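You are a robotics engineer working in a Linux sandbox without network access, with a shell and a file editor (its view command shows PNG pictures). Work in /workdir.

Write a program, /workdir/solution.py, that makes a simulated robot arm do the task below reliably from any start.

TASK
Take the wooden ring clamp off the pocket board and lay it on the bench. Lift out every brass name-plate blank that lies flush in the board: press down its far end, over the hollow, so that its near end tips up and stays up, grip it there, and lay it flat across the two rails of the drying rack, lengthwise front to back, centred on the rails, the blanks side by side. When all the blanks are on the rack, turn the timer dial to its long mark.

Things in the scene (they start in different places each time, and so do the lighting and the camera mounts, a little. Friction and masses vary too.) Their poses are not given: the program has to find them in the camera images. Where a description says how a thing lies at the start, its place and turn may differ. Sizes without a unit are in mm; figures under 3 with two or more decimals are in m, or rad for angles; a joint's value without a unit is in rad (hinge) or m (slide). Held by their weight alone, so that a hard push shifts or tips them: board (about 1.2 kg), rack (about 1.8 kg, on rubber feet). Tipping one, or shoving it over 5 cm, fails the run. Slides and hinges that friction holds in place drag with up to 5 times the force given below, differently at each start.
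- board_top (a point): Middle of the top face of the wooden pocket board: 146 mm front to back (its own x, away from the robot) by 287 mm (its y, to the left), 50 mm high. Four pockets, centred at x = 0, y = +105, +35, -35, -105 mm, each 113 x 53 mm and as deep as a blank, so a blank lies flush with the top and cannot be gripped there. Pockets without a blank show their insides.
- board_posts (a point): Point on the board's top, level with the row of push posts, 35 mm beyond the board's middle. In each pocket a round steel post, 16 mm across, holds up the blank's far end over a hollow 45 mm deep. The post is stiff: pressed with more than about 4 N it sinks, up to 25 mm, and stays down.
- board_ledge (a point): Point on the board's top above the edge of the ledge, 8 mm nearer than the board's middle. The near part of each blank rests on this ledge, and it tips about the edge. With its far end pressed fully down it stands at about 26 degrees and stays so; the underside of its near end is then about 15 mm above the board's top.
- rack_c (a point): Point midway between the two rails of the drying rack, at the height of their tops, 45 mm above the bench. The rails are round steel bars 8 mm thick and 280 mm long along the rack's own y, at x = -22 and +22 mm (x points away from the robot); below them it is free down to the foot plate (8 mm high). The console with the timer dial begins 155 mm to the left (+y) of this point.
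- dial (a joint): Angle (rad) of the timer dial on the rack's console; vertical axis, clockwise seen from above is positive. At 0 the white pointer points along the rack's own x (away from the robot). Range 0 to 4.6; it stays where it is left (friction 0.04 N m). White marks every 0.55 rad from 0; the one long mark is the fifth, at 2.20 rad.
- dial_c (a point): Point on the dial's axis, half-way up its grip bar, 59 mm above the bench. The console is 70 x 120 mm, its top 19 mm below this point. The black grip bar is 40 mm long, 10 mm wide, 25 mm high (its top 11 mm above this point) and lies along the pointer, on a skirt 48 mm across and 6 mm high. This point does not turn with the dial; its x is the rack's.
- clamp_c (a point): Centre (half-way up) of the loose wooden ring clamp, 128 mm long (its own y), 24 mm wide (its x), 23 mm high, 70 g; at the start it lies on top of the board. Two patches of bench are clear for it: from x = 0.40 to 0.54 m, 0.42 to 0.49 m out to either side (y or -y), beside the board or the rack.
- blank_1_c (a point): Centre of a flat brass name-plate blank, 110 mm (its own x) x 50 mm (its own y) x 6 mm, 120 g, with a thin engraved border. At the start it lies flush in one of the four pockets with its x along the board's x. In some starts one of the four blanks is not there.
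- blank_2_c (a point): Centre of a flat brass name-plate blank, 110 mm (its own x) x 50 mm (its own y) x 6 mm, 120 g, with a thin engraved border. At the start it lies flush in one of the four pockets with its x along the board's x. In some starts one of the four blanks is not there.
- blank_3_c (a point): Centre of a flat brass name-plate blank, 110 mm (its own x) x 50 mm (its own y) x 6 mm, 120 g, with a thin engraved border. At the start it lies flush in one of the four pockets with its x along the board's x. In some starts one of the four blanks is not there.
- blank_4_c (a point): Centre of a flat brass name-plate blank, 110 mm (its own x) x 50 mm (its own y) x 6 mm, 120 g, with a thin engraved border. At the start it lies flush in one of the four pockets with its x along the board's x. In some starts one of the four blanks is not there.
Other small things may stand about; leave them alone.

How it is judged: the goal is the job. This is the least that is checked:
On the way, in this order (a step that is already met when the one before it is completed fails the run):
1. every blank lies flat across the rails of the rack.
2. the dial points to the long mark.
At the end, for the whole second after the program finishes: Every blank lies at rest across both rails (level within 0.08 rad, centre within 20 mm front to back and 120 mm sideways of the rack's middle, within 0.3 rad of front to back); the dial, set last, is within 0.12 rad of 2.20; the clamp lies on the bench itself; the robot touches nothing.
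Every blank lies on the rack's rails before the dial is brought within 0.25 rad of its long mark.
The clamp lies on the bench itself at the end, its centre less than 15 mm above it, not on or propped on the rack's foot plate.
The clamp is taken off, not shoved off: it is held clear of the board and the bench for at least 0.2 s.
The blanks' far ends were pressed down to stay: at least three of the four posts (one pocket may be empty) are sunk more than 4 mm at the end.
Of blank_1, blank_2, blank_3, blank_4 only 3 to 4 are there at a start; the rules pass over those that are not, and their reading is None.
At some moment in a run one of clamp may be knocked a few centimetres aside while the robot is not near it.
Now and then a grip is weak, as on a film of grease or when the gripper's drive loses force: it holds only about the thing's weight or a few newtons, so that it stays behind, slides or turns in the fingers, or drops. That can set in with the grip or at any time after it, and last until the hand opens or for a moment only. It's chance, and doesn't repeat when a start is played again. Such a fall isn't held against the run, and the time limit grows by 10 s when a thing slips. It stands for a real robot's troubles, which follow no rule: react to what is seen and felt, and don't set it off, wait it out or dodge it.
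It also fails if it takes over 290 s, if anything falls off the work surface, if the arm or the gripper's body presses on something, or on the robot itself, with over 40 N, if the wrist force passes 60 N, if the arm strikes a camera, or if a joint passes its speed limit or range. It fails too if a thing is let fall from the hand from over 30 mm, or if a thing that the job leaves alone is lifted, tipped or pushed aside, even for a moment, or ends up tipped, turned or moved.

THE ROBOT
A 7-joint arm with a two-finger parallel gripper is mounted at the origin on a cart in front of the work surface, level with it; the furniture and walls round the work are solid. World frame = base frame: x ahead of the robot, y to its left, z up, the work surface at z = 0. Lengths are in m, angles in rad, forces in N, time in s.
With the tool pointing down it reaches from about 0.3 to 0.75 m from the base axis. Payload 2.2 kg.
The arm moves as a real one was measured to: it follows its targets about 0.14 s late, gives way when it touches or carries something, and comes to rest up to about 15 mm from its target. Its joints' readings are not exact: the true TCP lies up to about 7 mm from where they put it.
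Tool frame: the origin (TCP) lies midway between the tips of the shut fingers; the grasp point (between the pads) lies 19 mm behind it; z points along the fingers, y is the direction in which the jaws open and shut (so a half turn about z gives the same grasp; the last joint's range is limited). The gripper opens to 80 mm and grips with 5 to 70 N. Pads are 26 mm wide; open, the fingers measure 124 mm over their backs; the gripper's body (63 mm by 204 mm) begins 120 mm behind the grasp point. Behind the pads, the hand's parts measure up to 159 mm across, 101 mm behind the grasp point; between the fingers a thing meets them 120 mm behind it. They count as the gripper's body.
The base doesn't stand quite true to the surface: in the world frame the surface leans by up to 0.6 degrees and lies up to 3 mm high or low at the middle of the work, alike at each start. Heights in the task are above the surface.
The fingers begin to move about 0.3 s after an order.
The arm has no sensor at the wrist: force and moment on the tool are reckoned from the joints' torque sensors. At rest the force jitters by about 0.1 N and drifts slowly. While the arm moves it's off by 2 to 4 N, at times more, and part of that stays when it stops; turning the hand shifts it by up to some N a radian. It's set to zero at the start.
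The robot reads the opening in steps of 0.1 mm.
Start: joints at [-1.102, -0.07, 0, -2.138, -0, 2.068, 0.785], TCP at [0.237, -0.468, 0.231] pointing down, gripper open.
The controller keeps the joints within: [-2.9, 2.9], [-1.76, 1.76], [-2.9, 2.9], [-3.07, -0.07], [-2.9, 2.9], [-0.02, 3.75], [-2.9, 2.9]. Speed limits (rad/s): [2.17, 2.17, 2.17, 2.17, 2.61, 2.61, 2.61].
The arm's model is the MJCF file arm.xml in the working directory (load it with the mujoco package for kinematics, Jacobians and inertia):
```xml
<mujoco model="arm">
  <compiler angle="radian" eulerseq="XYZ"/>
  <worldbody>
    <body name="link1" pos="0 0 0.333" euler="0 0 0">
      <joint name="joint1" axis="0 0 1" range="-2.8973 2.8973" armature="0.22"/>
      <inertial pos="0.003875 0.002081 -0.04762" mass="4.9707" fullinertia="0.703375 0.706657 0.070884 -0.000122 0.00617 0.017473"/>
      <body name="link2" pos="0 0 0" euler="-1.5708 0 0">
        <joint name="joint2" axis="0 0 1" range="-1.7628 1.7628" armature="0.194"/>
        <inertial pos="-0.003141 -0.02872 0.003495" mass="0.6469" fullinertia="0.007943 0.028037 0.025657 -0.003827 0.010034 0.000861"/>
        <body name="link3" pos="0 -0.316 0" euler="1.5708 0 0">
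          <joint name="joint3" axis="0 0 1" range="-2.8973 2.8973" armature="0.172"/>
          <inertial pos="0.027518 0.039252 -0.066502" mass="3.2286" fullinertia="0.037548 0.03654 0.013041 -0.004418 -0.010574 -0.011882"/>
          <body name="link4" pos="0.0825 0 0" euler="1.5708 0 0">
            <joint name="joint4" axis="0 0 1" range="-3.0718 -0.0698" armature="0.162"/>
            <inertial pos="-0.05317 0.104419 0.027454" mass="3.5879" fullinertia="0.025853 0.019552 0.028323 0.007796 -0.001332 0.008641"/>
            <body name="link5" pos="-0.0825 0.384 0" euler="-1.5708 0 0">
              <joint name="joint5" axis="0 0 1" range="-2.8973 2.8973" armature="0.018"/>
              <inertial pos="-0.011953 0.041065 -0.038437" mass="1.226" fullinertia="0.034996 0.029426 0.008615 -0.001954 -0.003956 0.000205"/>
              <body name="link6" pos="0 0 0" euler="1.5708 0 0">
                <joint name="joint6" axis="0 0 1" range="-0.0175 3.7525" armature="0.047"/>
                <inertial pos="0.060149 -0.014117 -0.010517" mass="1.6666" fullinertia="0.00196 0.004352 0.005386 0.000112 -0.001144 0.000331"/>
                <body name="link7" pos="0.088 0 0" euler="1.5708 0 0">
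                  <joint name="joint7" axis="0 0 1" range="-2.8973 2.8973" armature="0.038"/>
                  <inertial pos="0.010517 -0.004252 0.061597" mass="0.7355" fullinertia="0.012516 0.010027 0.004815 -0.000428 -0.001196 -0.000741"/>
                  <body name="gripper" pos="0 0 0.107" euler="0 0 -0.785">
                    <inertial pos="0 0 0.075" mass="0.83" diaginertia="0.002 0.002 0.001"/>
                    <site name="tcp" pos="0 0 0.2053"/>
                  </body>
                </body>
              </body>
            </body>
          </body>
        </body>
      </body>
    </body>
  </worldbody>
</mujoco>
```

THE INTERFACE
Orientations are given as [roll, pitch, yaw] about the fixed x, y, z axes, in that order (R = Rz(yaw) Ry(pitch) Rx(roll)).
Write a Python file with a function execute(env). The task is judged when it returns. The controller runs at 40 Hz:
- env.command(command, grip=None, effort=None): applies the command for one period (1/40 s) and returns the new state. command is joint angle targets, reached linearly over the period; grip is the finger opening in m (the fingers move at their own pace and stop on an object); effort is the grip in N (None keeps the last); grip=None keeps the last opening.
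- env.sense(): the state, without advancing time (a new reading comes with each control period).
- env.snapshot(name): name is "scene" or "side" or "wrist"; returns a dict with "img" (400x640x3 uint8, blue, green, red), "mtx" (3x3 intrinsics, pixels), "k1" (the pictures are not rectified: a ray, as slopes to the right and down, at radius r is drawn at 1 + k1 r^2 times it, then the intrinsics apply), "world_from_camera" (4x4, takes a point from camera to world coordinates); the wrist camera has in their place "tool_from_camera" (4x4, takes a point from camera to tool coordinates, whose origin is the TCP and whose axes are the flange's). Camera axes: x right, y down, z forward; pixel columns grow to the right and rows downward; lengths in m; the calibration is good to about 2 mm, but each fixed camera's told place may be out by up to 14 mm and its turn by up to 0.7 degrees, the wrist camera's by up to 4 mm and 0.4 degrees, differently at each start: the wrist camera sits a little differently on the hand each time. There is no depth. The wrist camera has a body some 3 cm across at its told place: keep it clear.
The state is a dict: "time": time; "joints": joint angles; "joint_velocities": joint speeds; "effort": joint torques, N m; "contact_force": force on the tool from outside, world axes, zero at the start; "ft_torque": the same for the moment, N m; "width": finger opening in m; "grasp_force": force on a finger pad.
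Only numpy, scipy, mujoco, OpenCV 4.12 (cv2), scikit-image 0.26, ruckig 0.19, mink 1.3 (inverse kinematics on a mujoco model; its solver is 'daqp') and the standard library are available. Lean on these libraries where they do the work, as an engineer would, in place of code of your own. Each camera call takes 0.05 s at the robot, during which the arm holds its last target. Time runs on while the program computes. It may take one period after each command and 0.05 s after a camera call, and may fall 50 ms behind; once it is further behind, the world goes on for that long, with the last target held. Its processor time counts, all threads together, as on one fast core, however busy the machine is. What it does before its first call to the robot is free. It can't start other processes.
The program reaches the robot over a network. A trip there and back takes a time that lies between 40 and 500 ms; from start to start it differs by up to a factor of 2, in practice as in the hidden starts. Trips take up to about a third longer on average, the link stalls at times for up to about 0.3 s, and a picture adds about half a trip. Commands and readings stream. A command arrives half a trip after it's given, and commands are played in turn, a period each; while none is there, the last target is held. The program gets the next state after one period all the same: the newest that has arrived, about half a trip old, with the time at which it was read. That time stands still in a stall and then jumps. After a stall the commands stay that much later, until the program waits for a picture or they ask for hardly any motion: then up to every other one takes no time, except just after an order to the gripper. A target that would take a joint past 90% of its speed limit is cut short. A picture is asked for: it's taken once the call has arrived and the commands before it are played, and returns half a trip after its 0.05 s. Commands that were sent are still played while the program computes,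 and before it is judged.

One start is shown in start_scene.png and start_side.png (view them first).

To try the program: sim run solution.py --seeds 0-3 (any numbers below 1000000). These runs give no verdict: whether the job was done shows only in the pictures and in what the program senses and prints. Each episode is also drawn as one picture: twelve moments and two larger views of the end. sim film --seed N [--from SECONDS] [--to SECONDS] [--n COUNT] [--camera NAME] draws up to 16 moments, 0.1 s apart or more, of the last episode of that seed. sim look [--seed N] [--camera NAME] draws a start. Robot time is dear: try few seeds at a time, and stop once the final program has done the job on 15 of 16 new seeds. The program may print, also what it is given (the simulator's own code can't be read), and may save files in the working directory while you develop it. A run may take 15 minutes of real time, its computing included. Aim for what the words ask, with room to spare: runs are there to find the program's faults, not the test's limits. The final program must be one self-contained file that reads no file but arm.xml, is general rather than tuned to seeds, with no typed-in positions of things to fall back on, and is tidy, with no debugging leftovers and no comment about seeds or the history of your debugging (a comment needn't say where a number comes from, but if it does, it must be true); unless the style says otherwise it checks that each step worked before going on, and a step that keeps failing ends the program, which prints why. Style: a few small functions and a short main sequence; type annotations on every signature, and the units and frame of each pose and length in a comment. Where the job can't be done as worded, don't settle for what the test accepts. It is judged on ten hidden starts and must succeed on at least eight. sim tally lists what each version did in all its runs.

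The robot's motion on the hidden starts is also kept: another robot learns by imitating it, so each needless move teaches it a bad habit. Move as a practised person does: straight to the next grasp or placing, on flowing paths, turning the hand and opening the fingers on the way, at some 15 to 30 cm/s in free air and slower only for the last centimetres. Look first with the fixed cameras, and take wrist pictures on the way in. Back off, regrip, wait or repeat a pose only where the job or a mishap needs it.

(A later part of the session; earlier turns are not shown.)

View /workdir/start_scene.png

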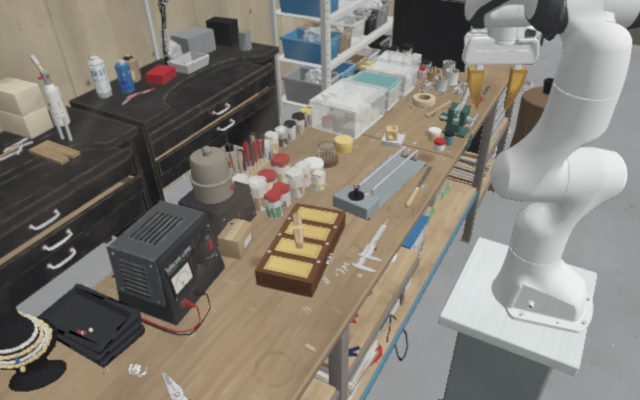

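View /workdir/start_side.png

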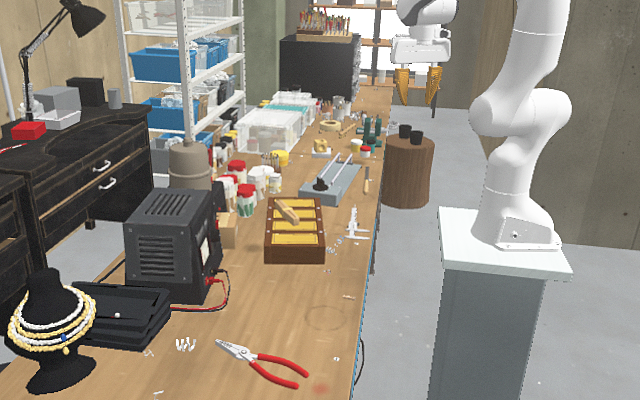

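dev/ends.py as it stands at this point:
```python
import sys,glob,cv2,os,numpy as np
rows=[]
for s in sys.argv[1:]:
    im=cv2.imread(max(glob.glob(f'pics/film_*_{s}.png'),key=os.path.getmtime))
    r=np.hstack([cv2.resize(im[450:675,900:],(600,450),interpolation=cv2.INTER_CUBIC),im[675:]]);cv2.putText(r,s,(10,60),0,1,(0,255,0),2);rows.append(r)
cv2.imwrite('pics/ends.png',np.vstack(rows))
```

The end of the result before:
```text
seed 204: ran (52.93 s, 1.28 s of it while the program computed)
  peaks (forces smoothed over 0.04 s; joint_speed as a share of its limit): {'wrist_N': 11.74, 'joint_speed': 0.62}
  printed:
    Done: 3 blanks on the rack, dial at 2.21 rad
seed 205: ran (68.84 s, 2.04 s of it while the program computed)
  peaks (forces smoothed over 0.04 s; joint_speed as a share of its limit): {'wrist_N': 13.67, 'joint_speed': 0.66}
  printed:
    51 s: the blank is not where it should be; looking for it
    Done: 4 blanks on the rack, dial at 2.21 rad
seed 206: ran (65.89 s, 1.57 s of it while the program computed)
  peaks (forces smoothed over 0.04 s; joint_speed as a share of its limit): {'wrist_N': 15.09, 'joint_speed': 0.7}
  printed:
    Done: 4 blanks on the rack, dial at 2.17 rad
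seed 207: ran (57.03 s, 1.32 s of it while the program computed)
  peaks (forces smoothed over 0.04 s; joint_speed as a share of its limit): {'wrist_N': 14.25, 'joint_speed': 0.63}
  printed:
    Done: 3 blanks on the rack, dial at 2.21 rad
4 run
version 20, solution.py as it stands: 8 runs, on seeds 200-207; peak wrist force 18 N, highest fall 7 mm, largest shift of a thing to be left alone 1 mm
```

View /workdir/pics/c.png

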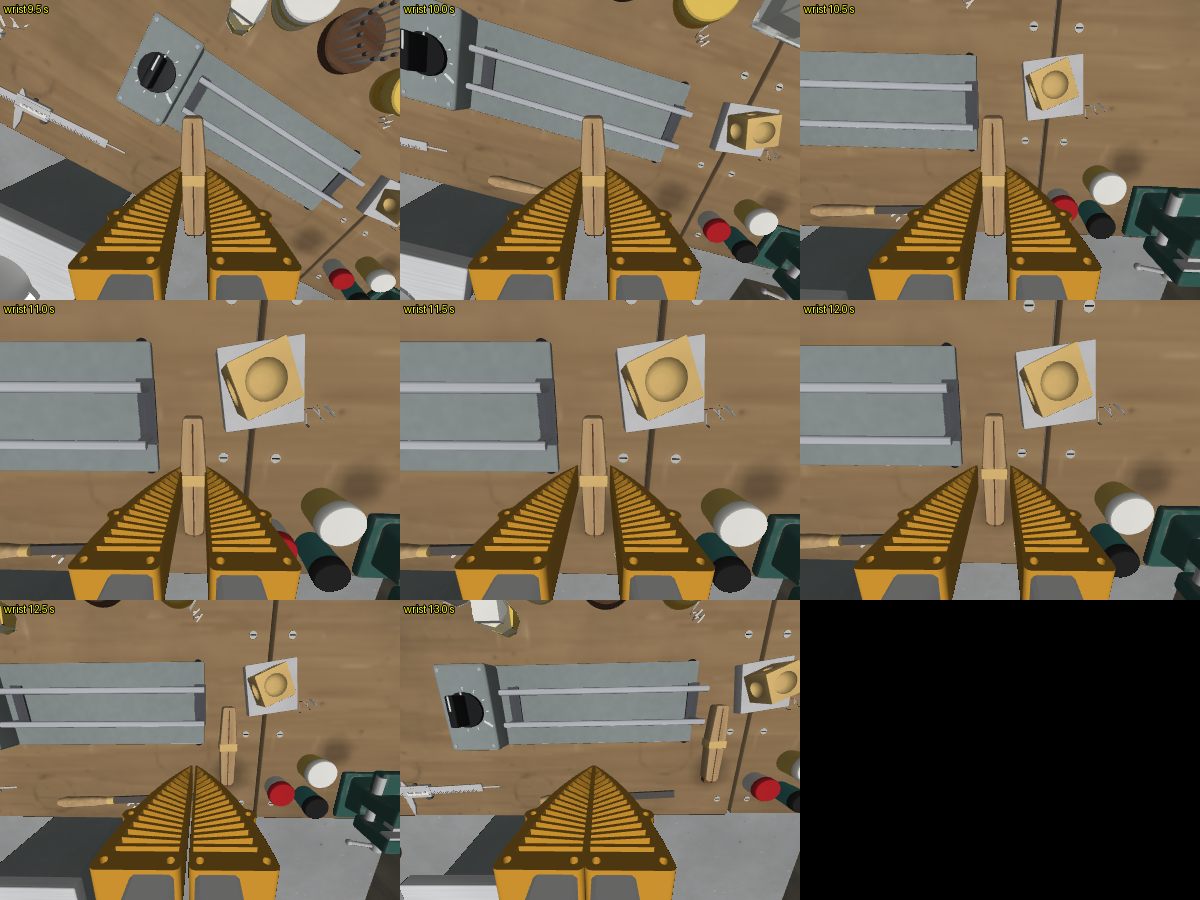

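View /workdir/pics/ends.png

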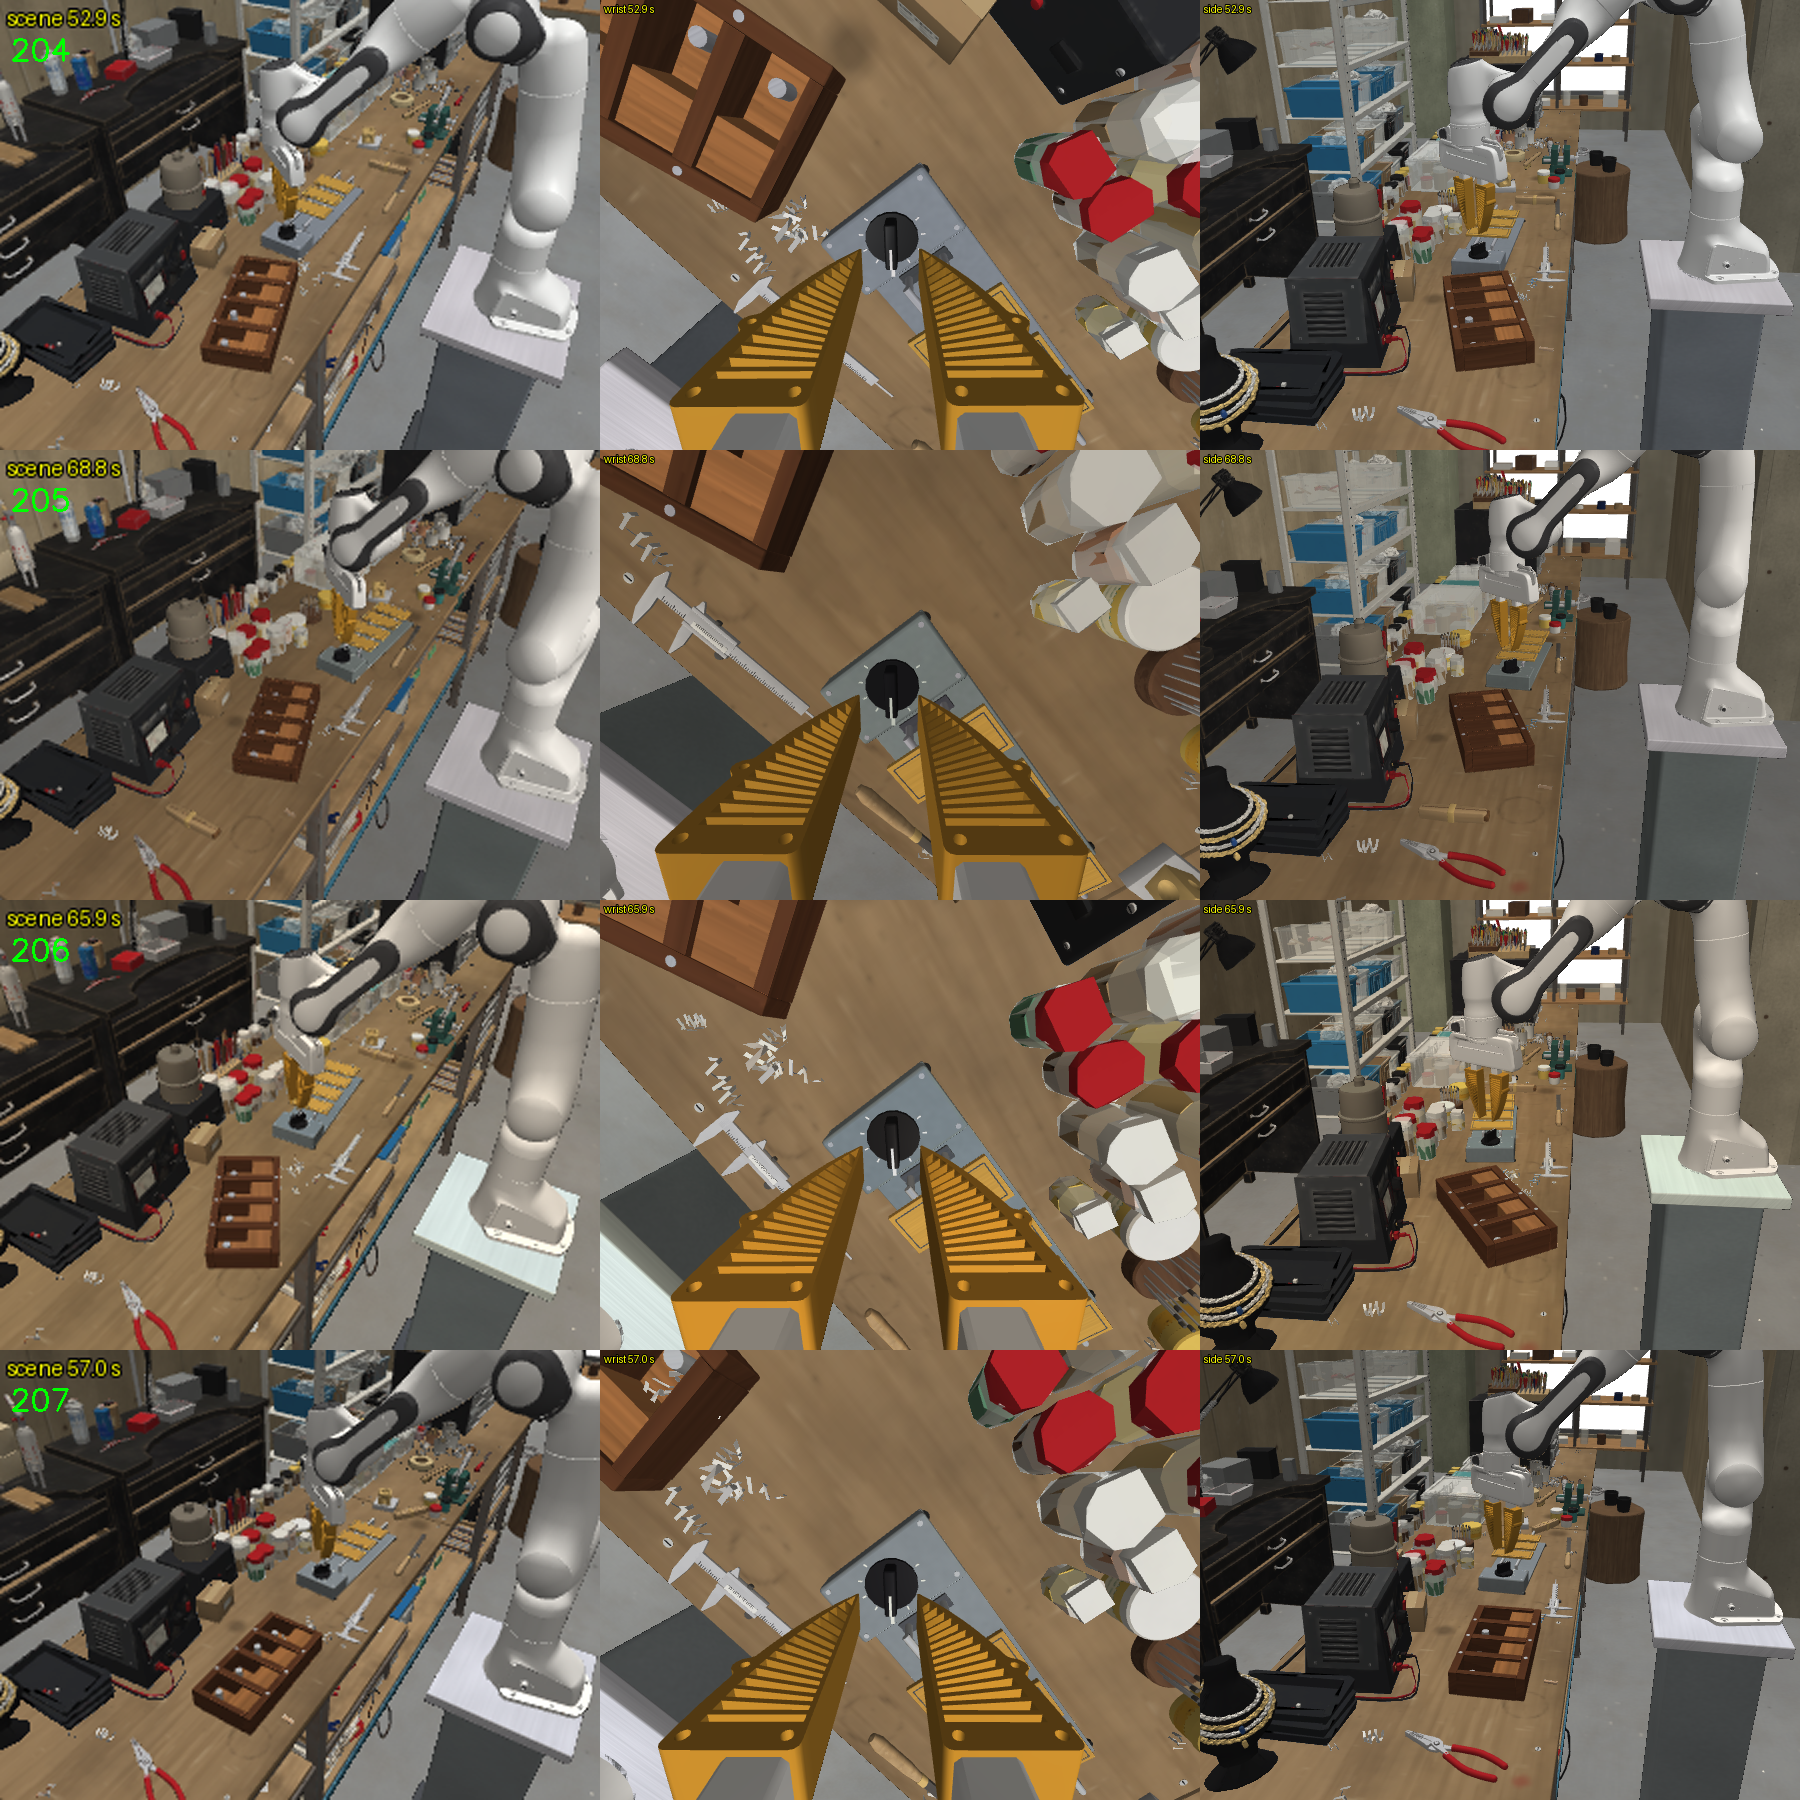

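```bash
cd /workdir && sim run solution.py --seeds 208-211 | grep -v drawn; sim tally | tail -1; python dev/ends.py 208 209 210 211
```

View /workdir/pics/ends.png

```text
seed 208: ran (67.53 s, 1.93 s of it while the program computed)
  peaks (forces smoothed over 0.04 s; joint_speed as a share of its limit): {'wrist_N': 11.99, 'joint_speed': 0.63}
  printed:
    39 s: the blank is not where it should be; looking for it
    Done: 4 blanks on the rack, dial at 2.24 rad
seed 209: ran (66.13 s, 2.23 s of it while the program computed)
  peaks (forces smoothed over 0.04 s; joint_speed as a share of its limit): {'wrist_N': 13.78, 'joint_speed': 0.48}
  printed:
    25 s: the blank is not where it should be; looking for it
    39 s: the blank is not where it should be; looking for it
    Done: 4 blanks on the rack, dial at 2.18 rad
seed 210: ran (50.58 s, 1.33 s of it while the program computed)
  peaks (forces smoothed over 0.04 s; joint_speed as a share of its limit): {'wrist_N': 13.68, 'joint_speed': 0.56}
  printed:
    Done: 3 blanks on the rack, dial at 2.23 rad
seed 211: ran (53.63 s, 1.3 s of it while the program computed)
  peaks (forces smoothed over 0.04 s; joint_speed as a share of its limit): {'wrist_N': 14.03, 'joint_speed': 0.64}
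  printed:
    Done: 3 blanks on the rack, dial at 2.23 rad
4 run
version 20, solution.py as it stands: 12 runs, on seeds 200-211; peak wrist force 18 N, highest fall 7 mm, largest shift of a thing to be left alone 1 mm
```

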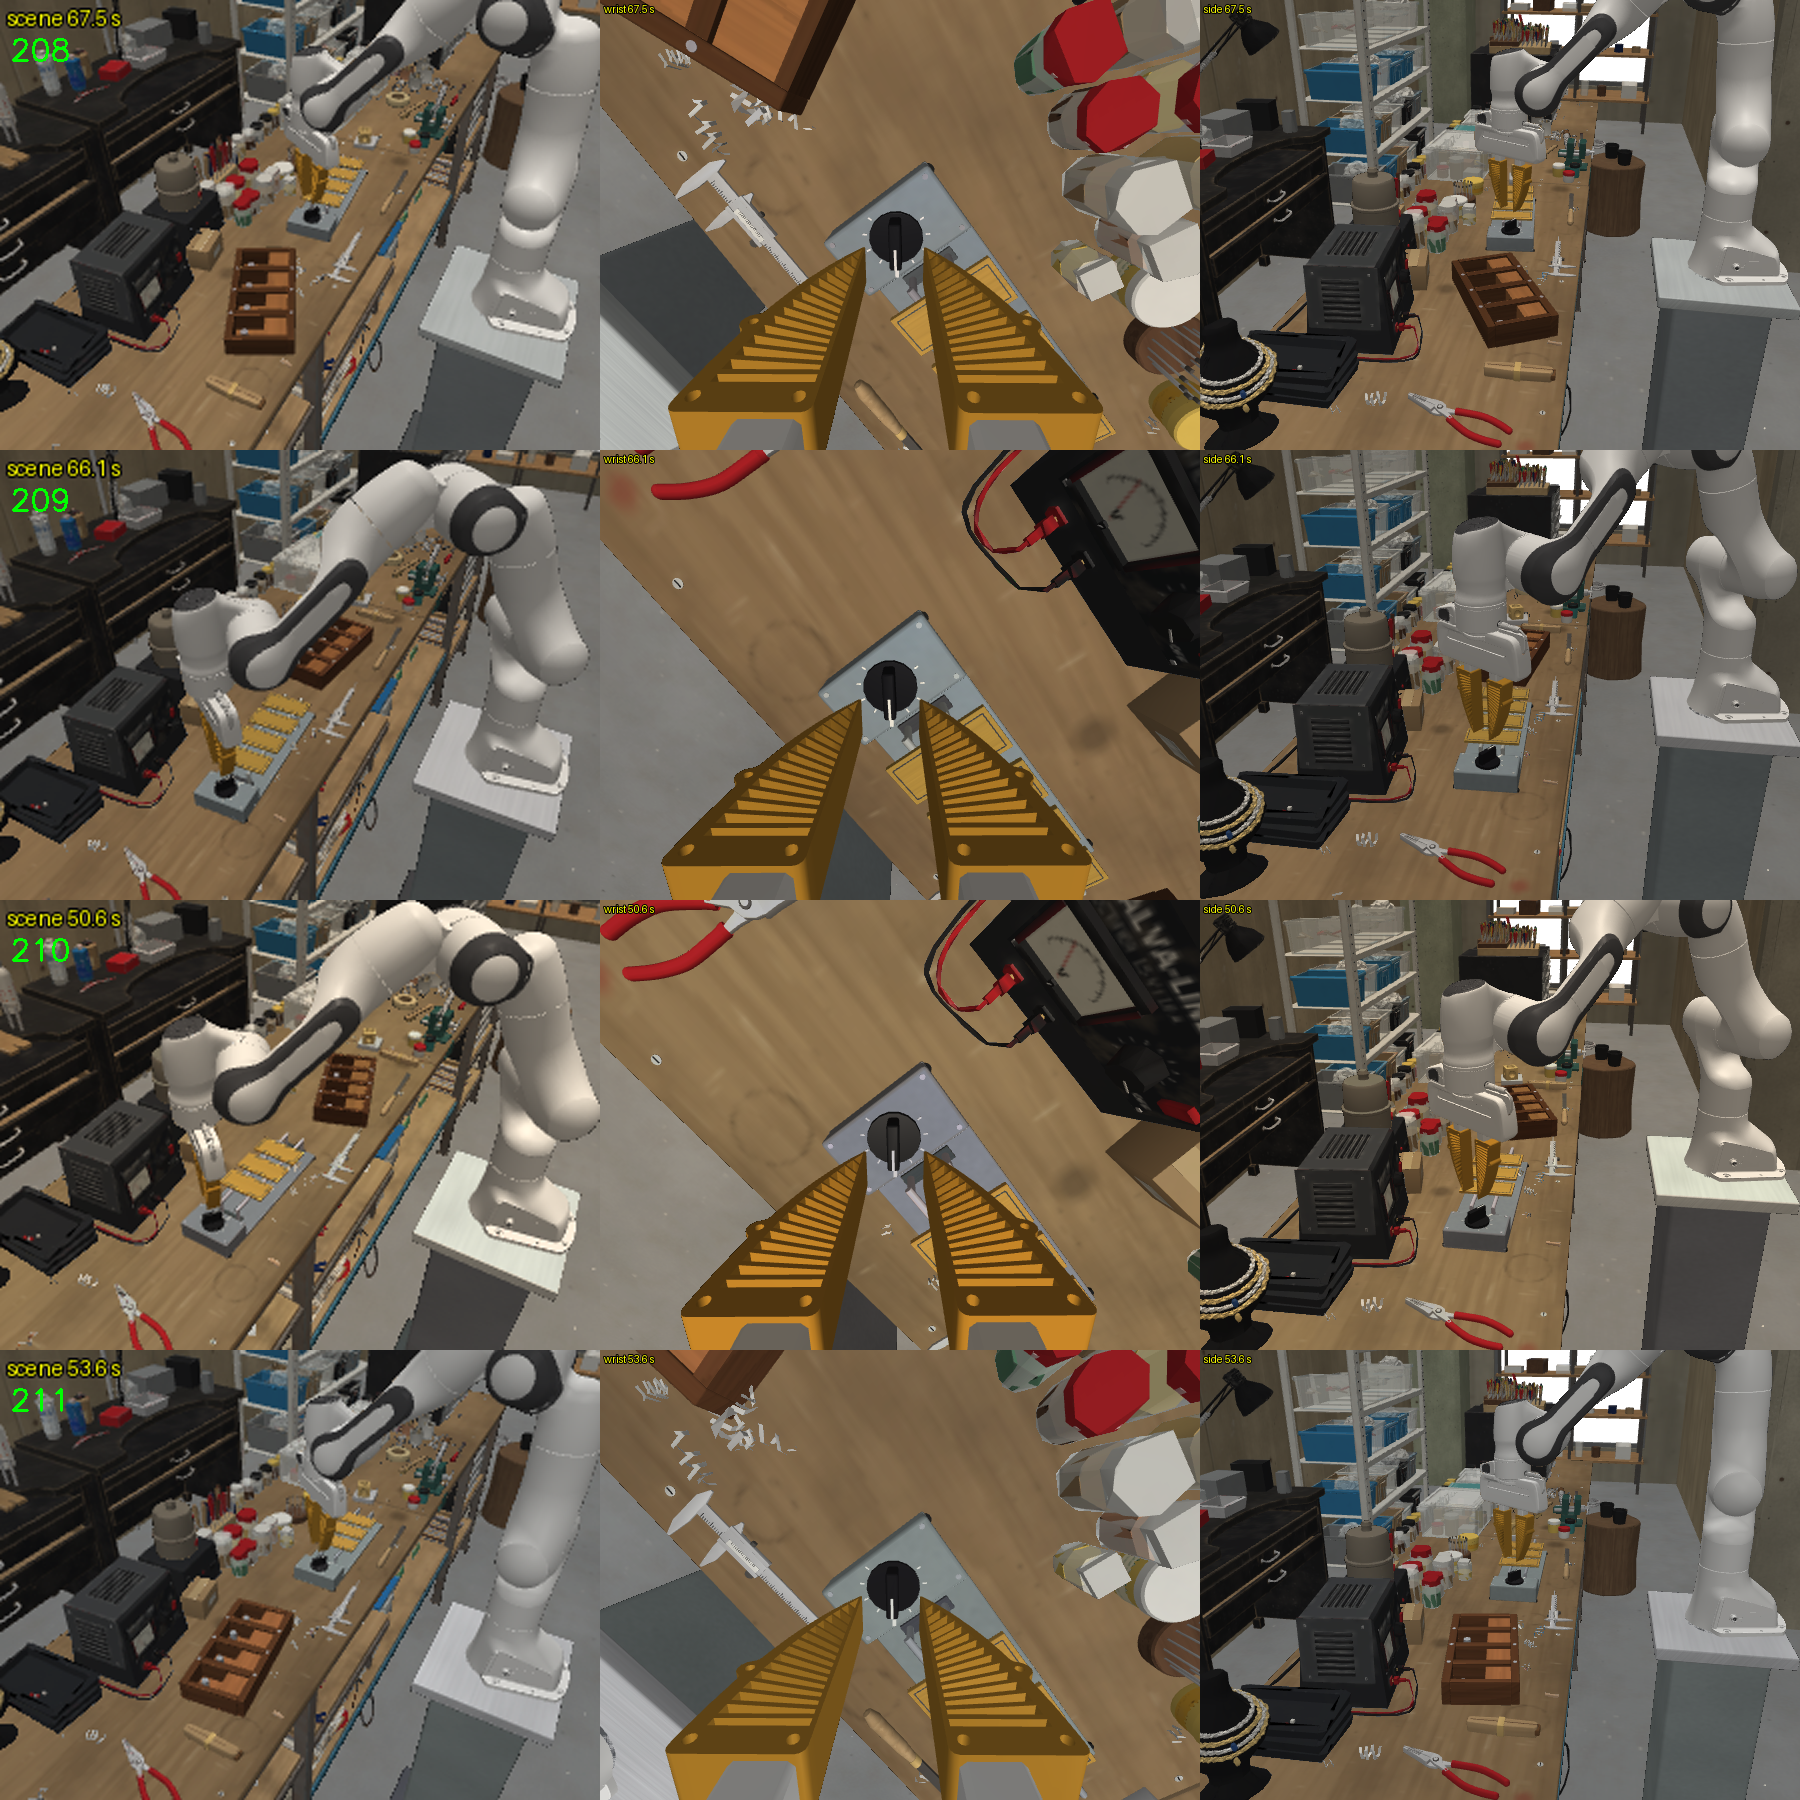

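```bash
cd /workdir && sim run solution.py --seeds 212-215 | grep -v drawn; sim tally | tail -1; python dev/ends.py 212 213 214 215
f=""; for p in 202:27 203:32 205:51 208:39 209:25 209:39; do s=${p%:*}; t=${p#*:}; f="$f $(sim film --seed $s --from $((t-2)) --to $((t+1)) --n 8 --camera wrist | awk '{print $2}')"; done
python - $f <<'P'
import sys,cv2,numpy as np
r=[]
for f in sys.argv[1:]:
    im=cv2.imread(f); r.append(np.hstack([im[i//3*300:i//3*300+260,i%3*400+80:i%3*400+310] for i in range(8)]))
cv2.imwrite('pics/c.png',np.vstack(r))
P
```

View /workdir/pics/ends.png

View /workdir/pics/c.png

```text
seed 212: ran (49.86 s, 1.39 s of it while the program computed)
  peaks (forces smoothed over 0.04 s; joint_speed as a share of its limit): {'wrist_N': 12.41, 'joint_speed': 0.59}
  printed:
    Done: 3 blanks on the rack, dial at 2.18 rad
seed 213: ran (59.5 s, 1.72 s of it while the program computed)
  peaks (forces smoothed over 0.04 s; joint_speed as a share of its limit): {'wrist_N': 14.21, 'joint_speed': 0.53}
  printed:
    Done: 4 blanks on the rack, dial at 2.23 rad
seed 214: ran (72.97 s, 2.18 s of it while the program computed)
  peaks (forces smoothed over 0.04 s; joint_speed as a share of its limit): {'wrist_N': 14.29, 'joint_speed': 0.67}
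  printed:
    8 s: the clamp is not where it should be; looking for it
    45 s: the blank is not where it should be; looking for it
    Done: 4 blanks on the rack, dial at 2.17 rad
seed 215: ran (64.38 s, 1.8 s of it while the program computed)
  peaks (forces smoothed over 0.04 s; joint_speed as a share of its limit): {'wrist_N': 14.69, 'joint_speed': 0.61}
  printed:
    Done: 4 blanks on the rack, dial at 2.22 rad
4 run
version 20, solution.py as it stands: 16 runs, on seeds 200-215; peak wrist force 18 N, highest fall 7 mm, largest shift of a thing to be left alone 1 mm
```

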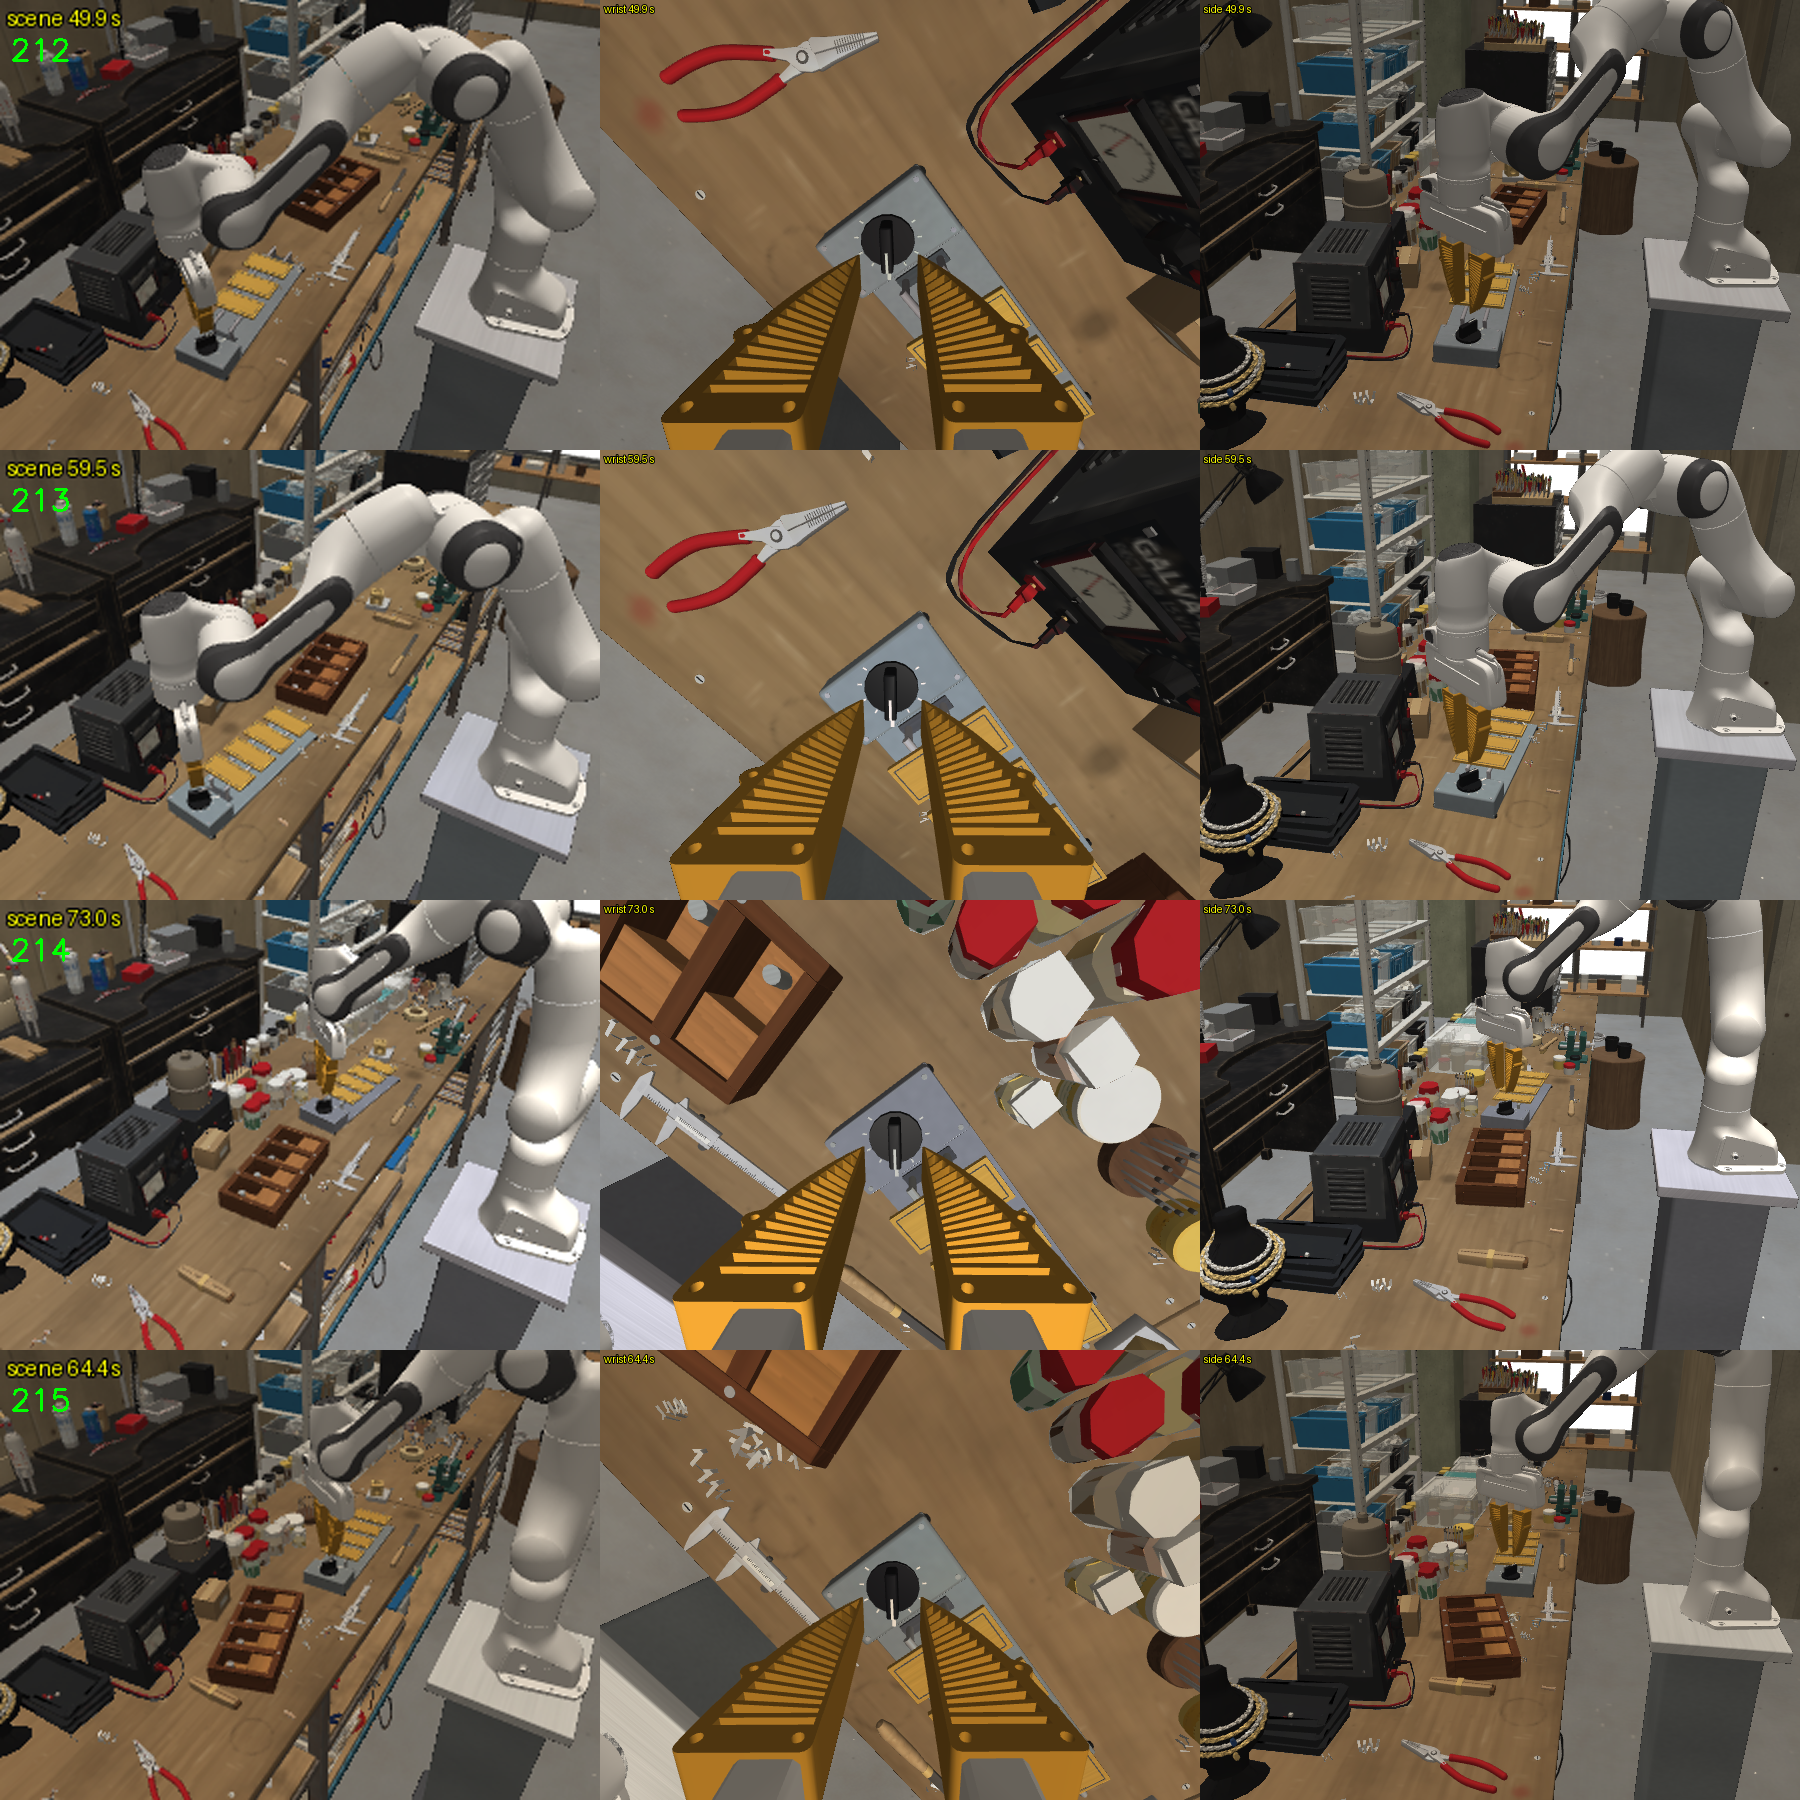

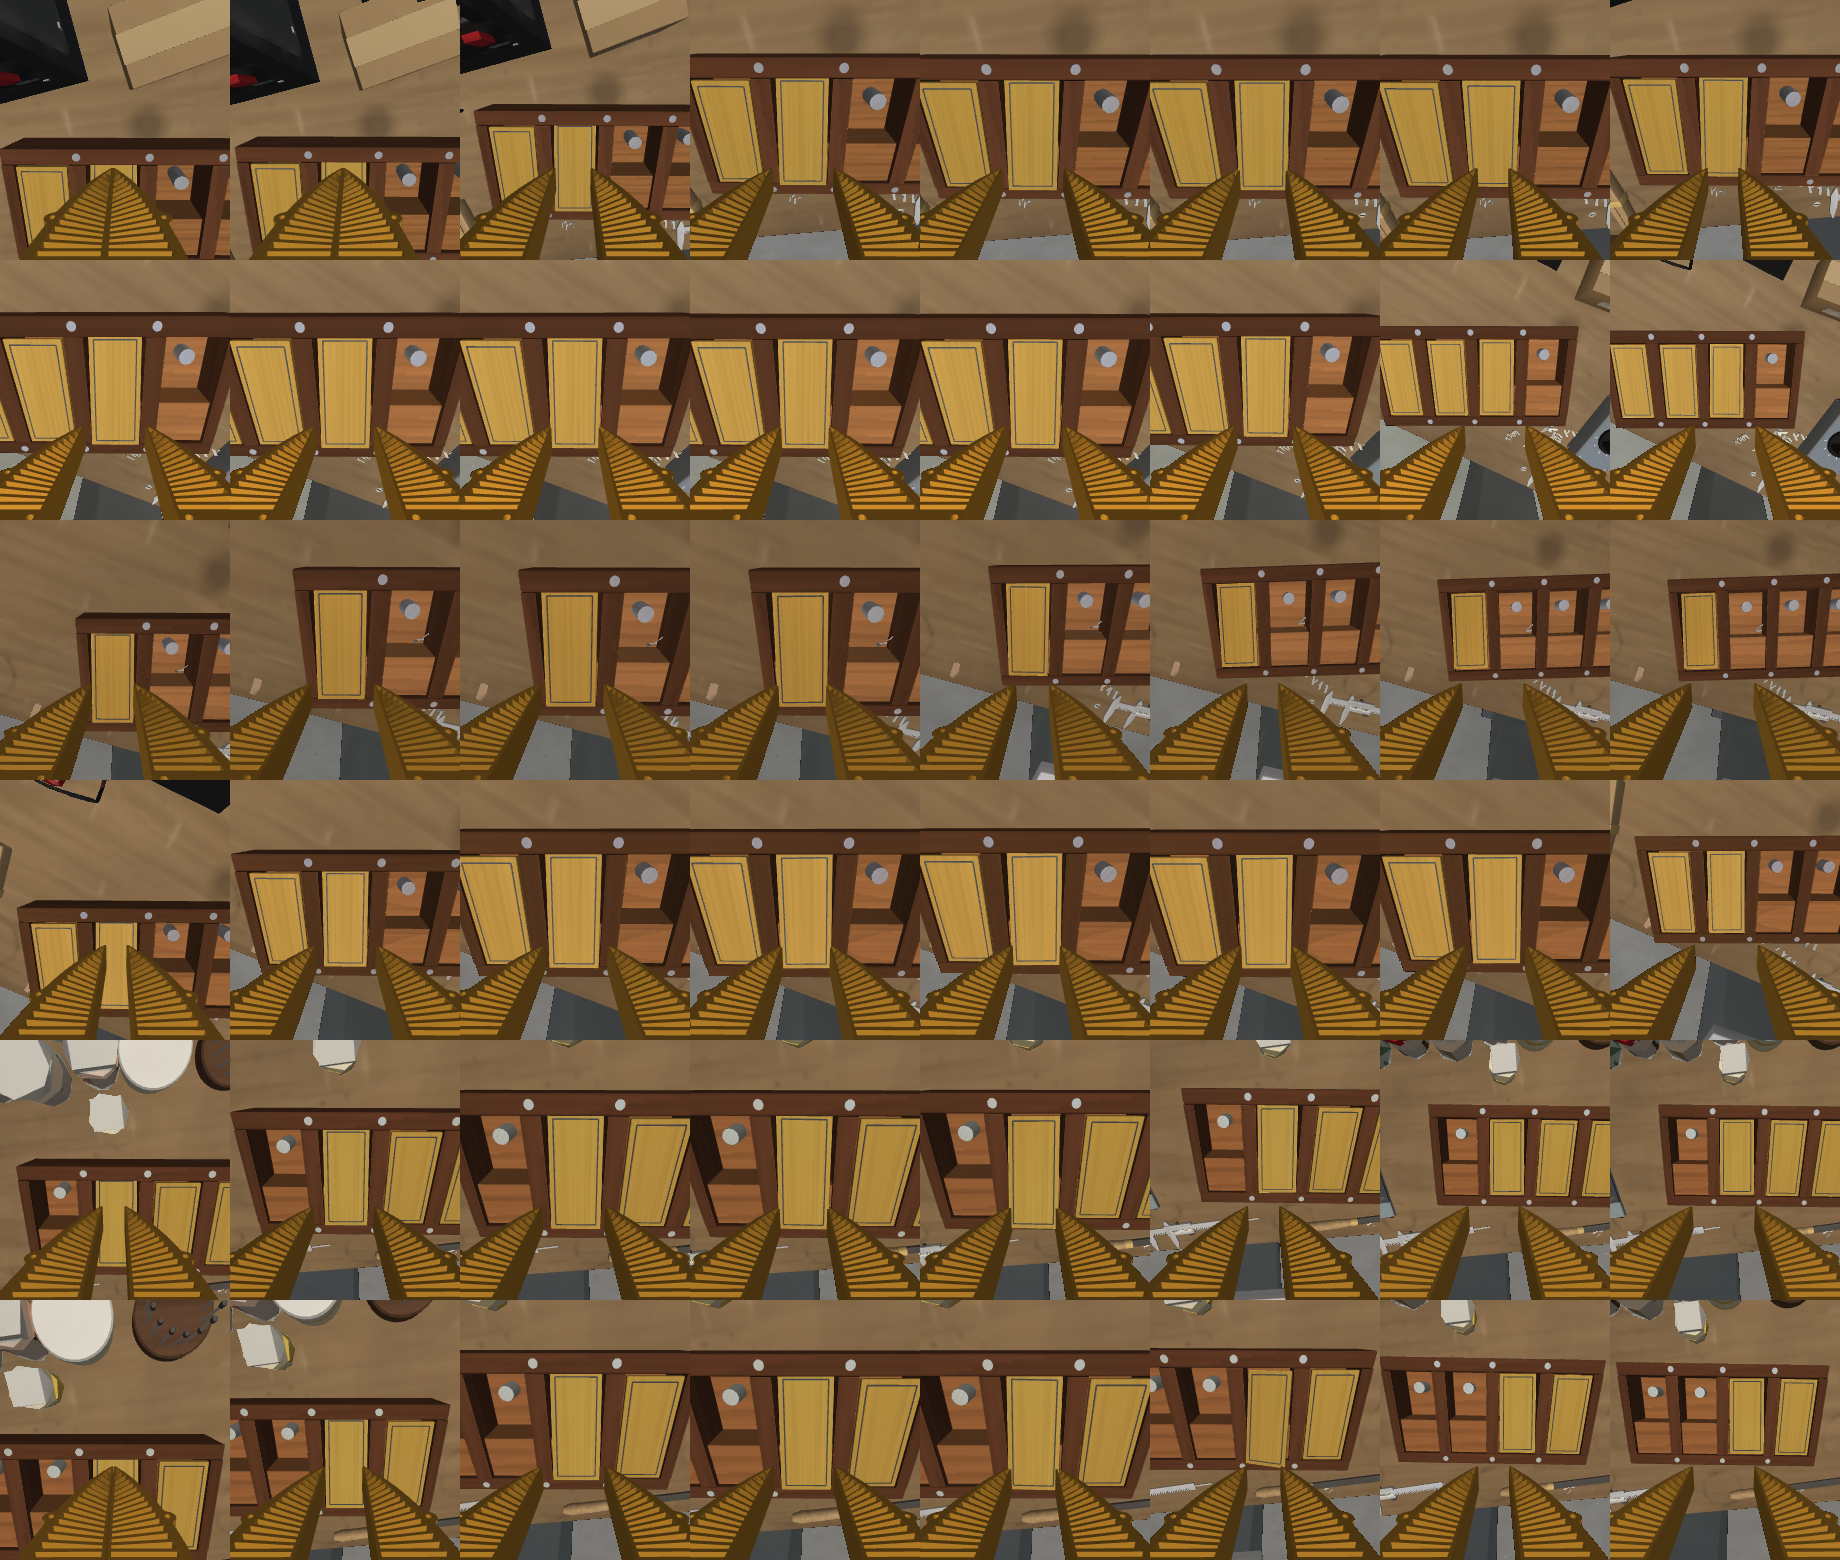

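```bash
cd /workdir && f=""; for t in 8 45; do f="$f $(sim film --seed 214 --from $((t-3)) --to $((t+1)) --n 8 --camera wrist | awk '{print $2}')"; done
python - $f <<'P'
import sys,cv2,numpy as np,ast,re
r=[]
for f in sys.argv[1:]:
    im=cv2.imread(f); r.append(np.hstack([im[i//3*300:i//3*300+260,i%3*400+80:i%3*400+310] for i in range(8)]))
cv2.imwrite('pics/c.png',np.vstack(r))
s=open('solution.py').read();t=ast.parse(s)
print('unannotated',[n.name for n in ast.walk(t) if isinstance(n,ast.FunctionDef) and (n.returns is None or any(x.annotation is None and x.arg!='self' for x in n.args.args+n.args.kwonlyargs))])
names=[n.name for n in ast.walk(t) if isinstance(n,(ast.FunctionDef,ast.ClassDef))]+[a.asname or a.name for n in ast.walk(t) if isinstance(n,(ast.Import,ast.ImportFrom)) for a in n.names]
print('unused',[n for n in names if len(re.findall(r'\b'+n+r'\b',s))<2],max(map(len,s.splitlines())),len(s.splitlines()))
P
grep -nE 'seed|debug|pickle|open\(|print\(' solution.py; sim tally | tail -1
```

View /workdir/pics/c.png

```text
unannotated []
unused ['execute', '__init__'] 120 812
570:    print(f"{arm.state['time']:.0f} s: the {model.name} is not where it should be; looking for it")
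810:        print(f"Done: {len(bench.blanks)} blanks on the rack, dial at {angle:.2f} rad")
812:        print(f"Stopped: {why}")
version 20, solution.py as it stands: 16 runs, on seeds 200-215; peak wrist force 18 N, highest fall 7 mm, largest shift of a thing to be left alone 1 mm
```

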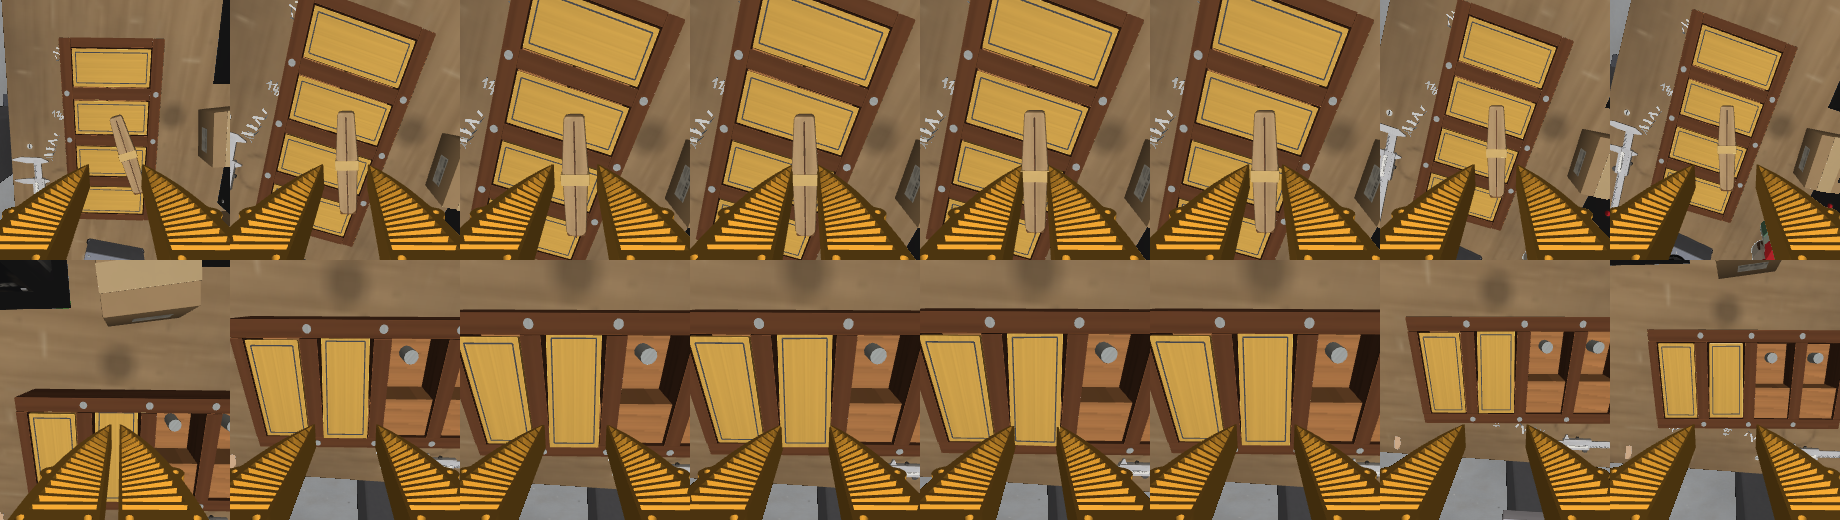

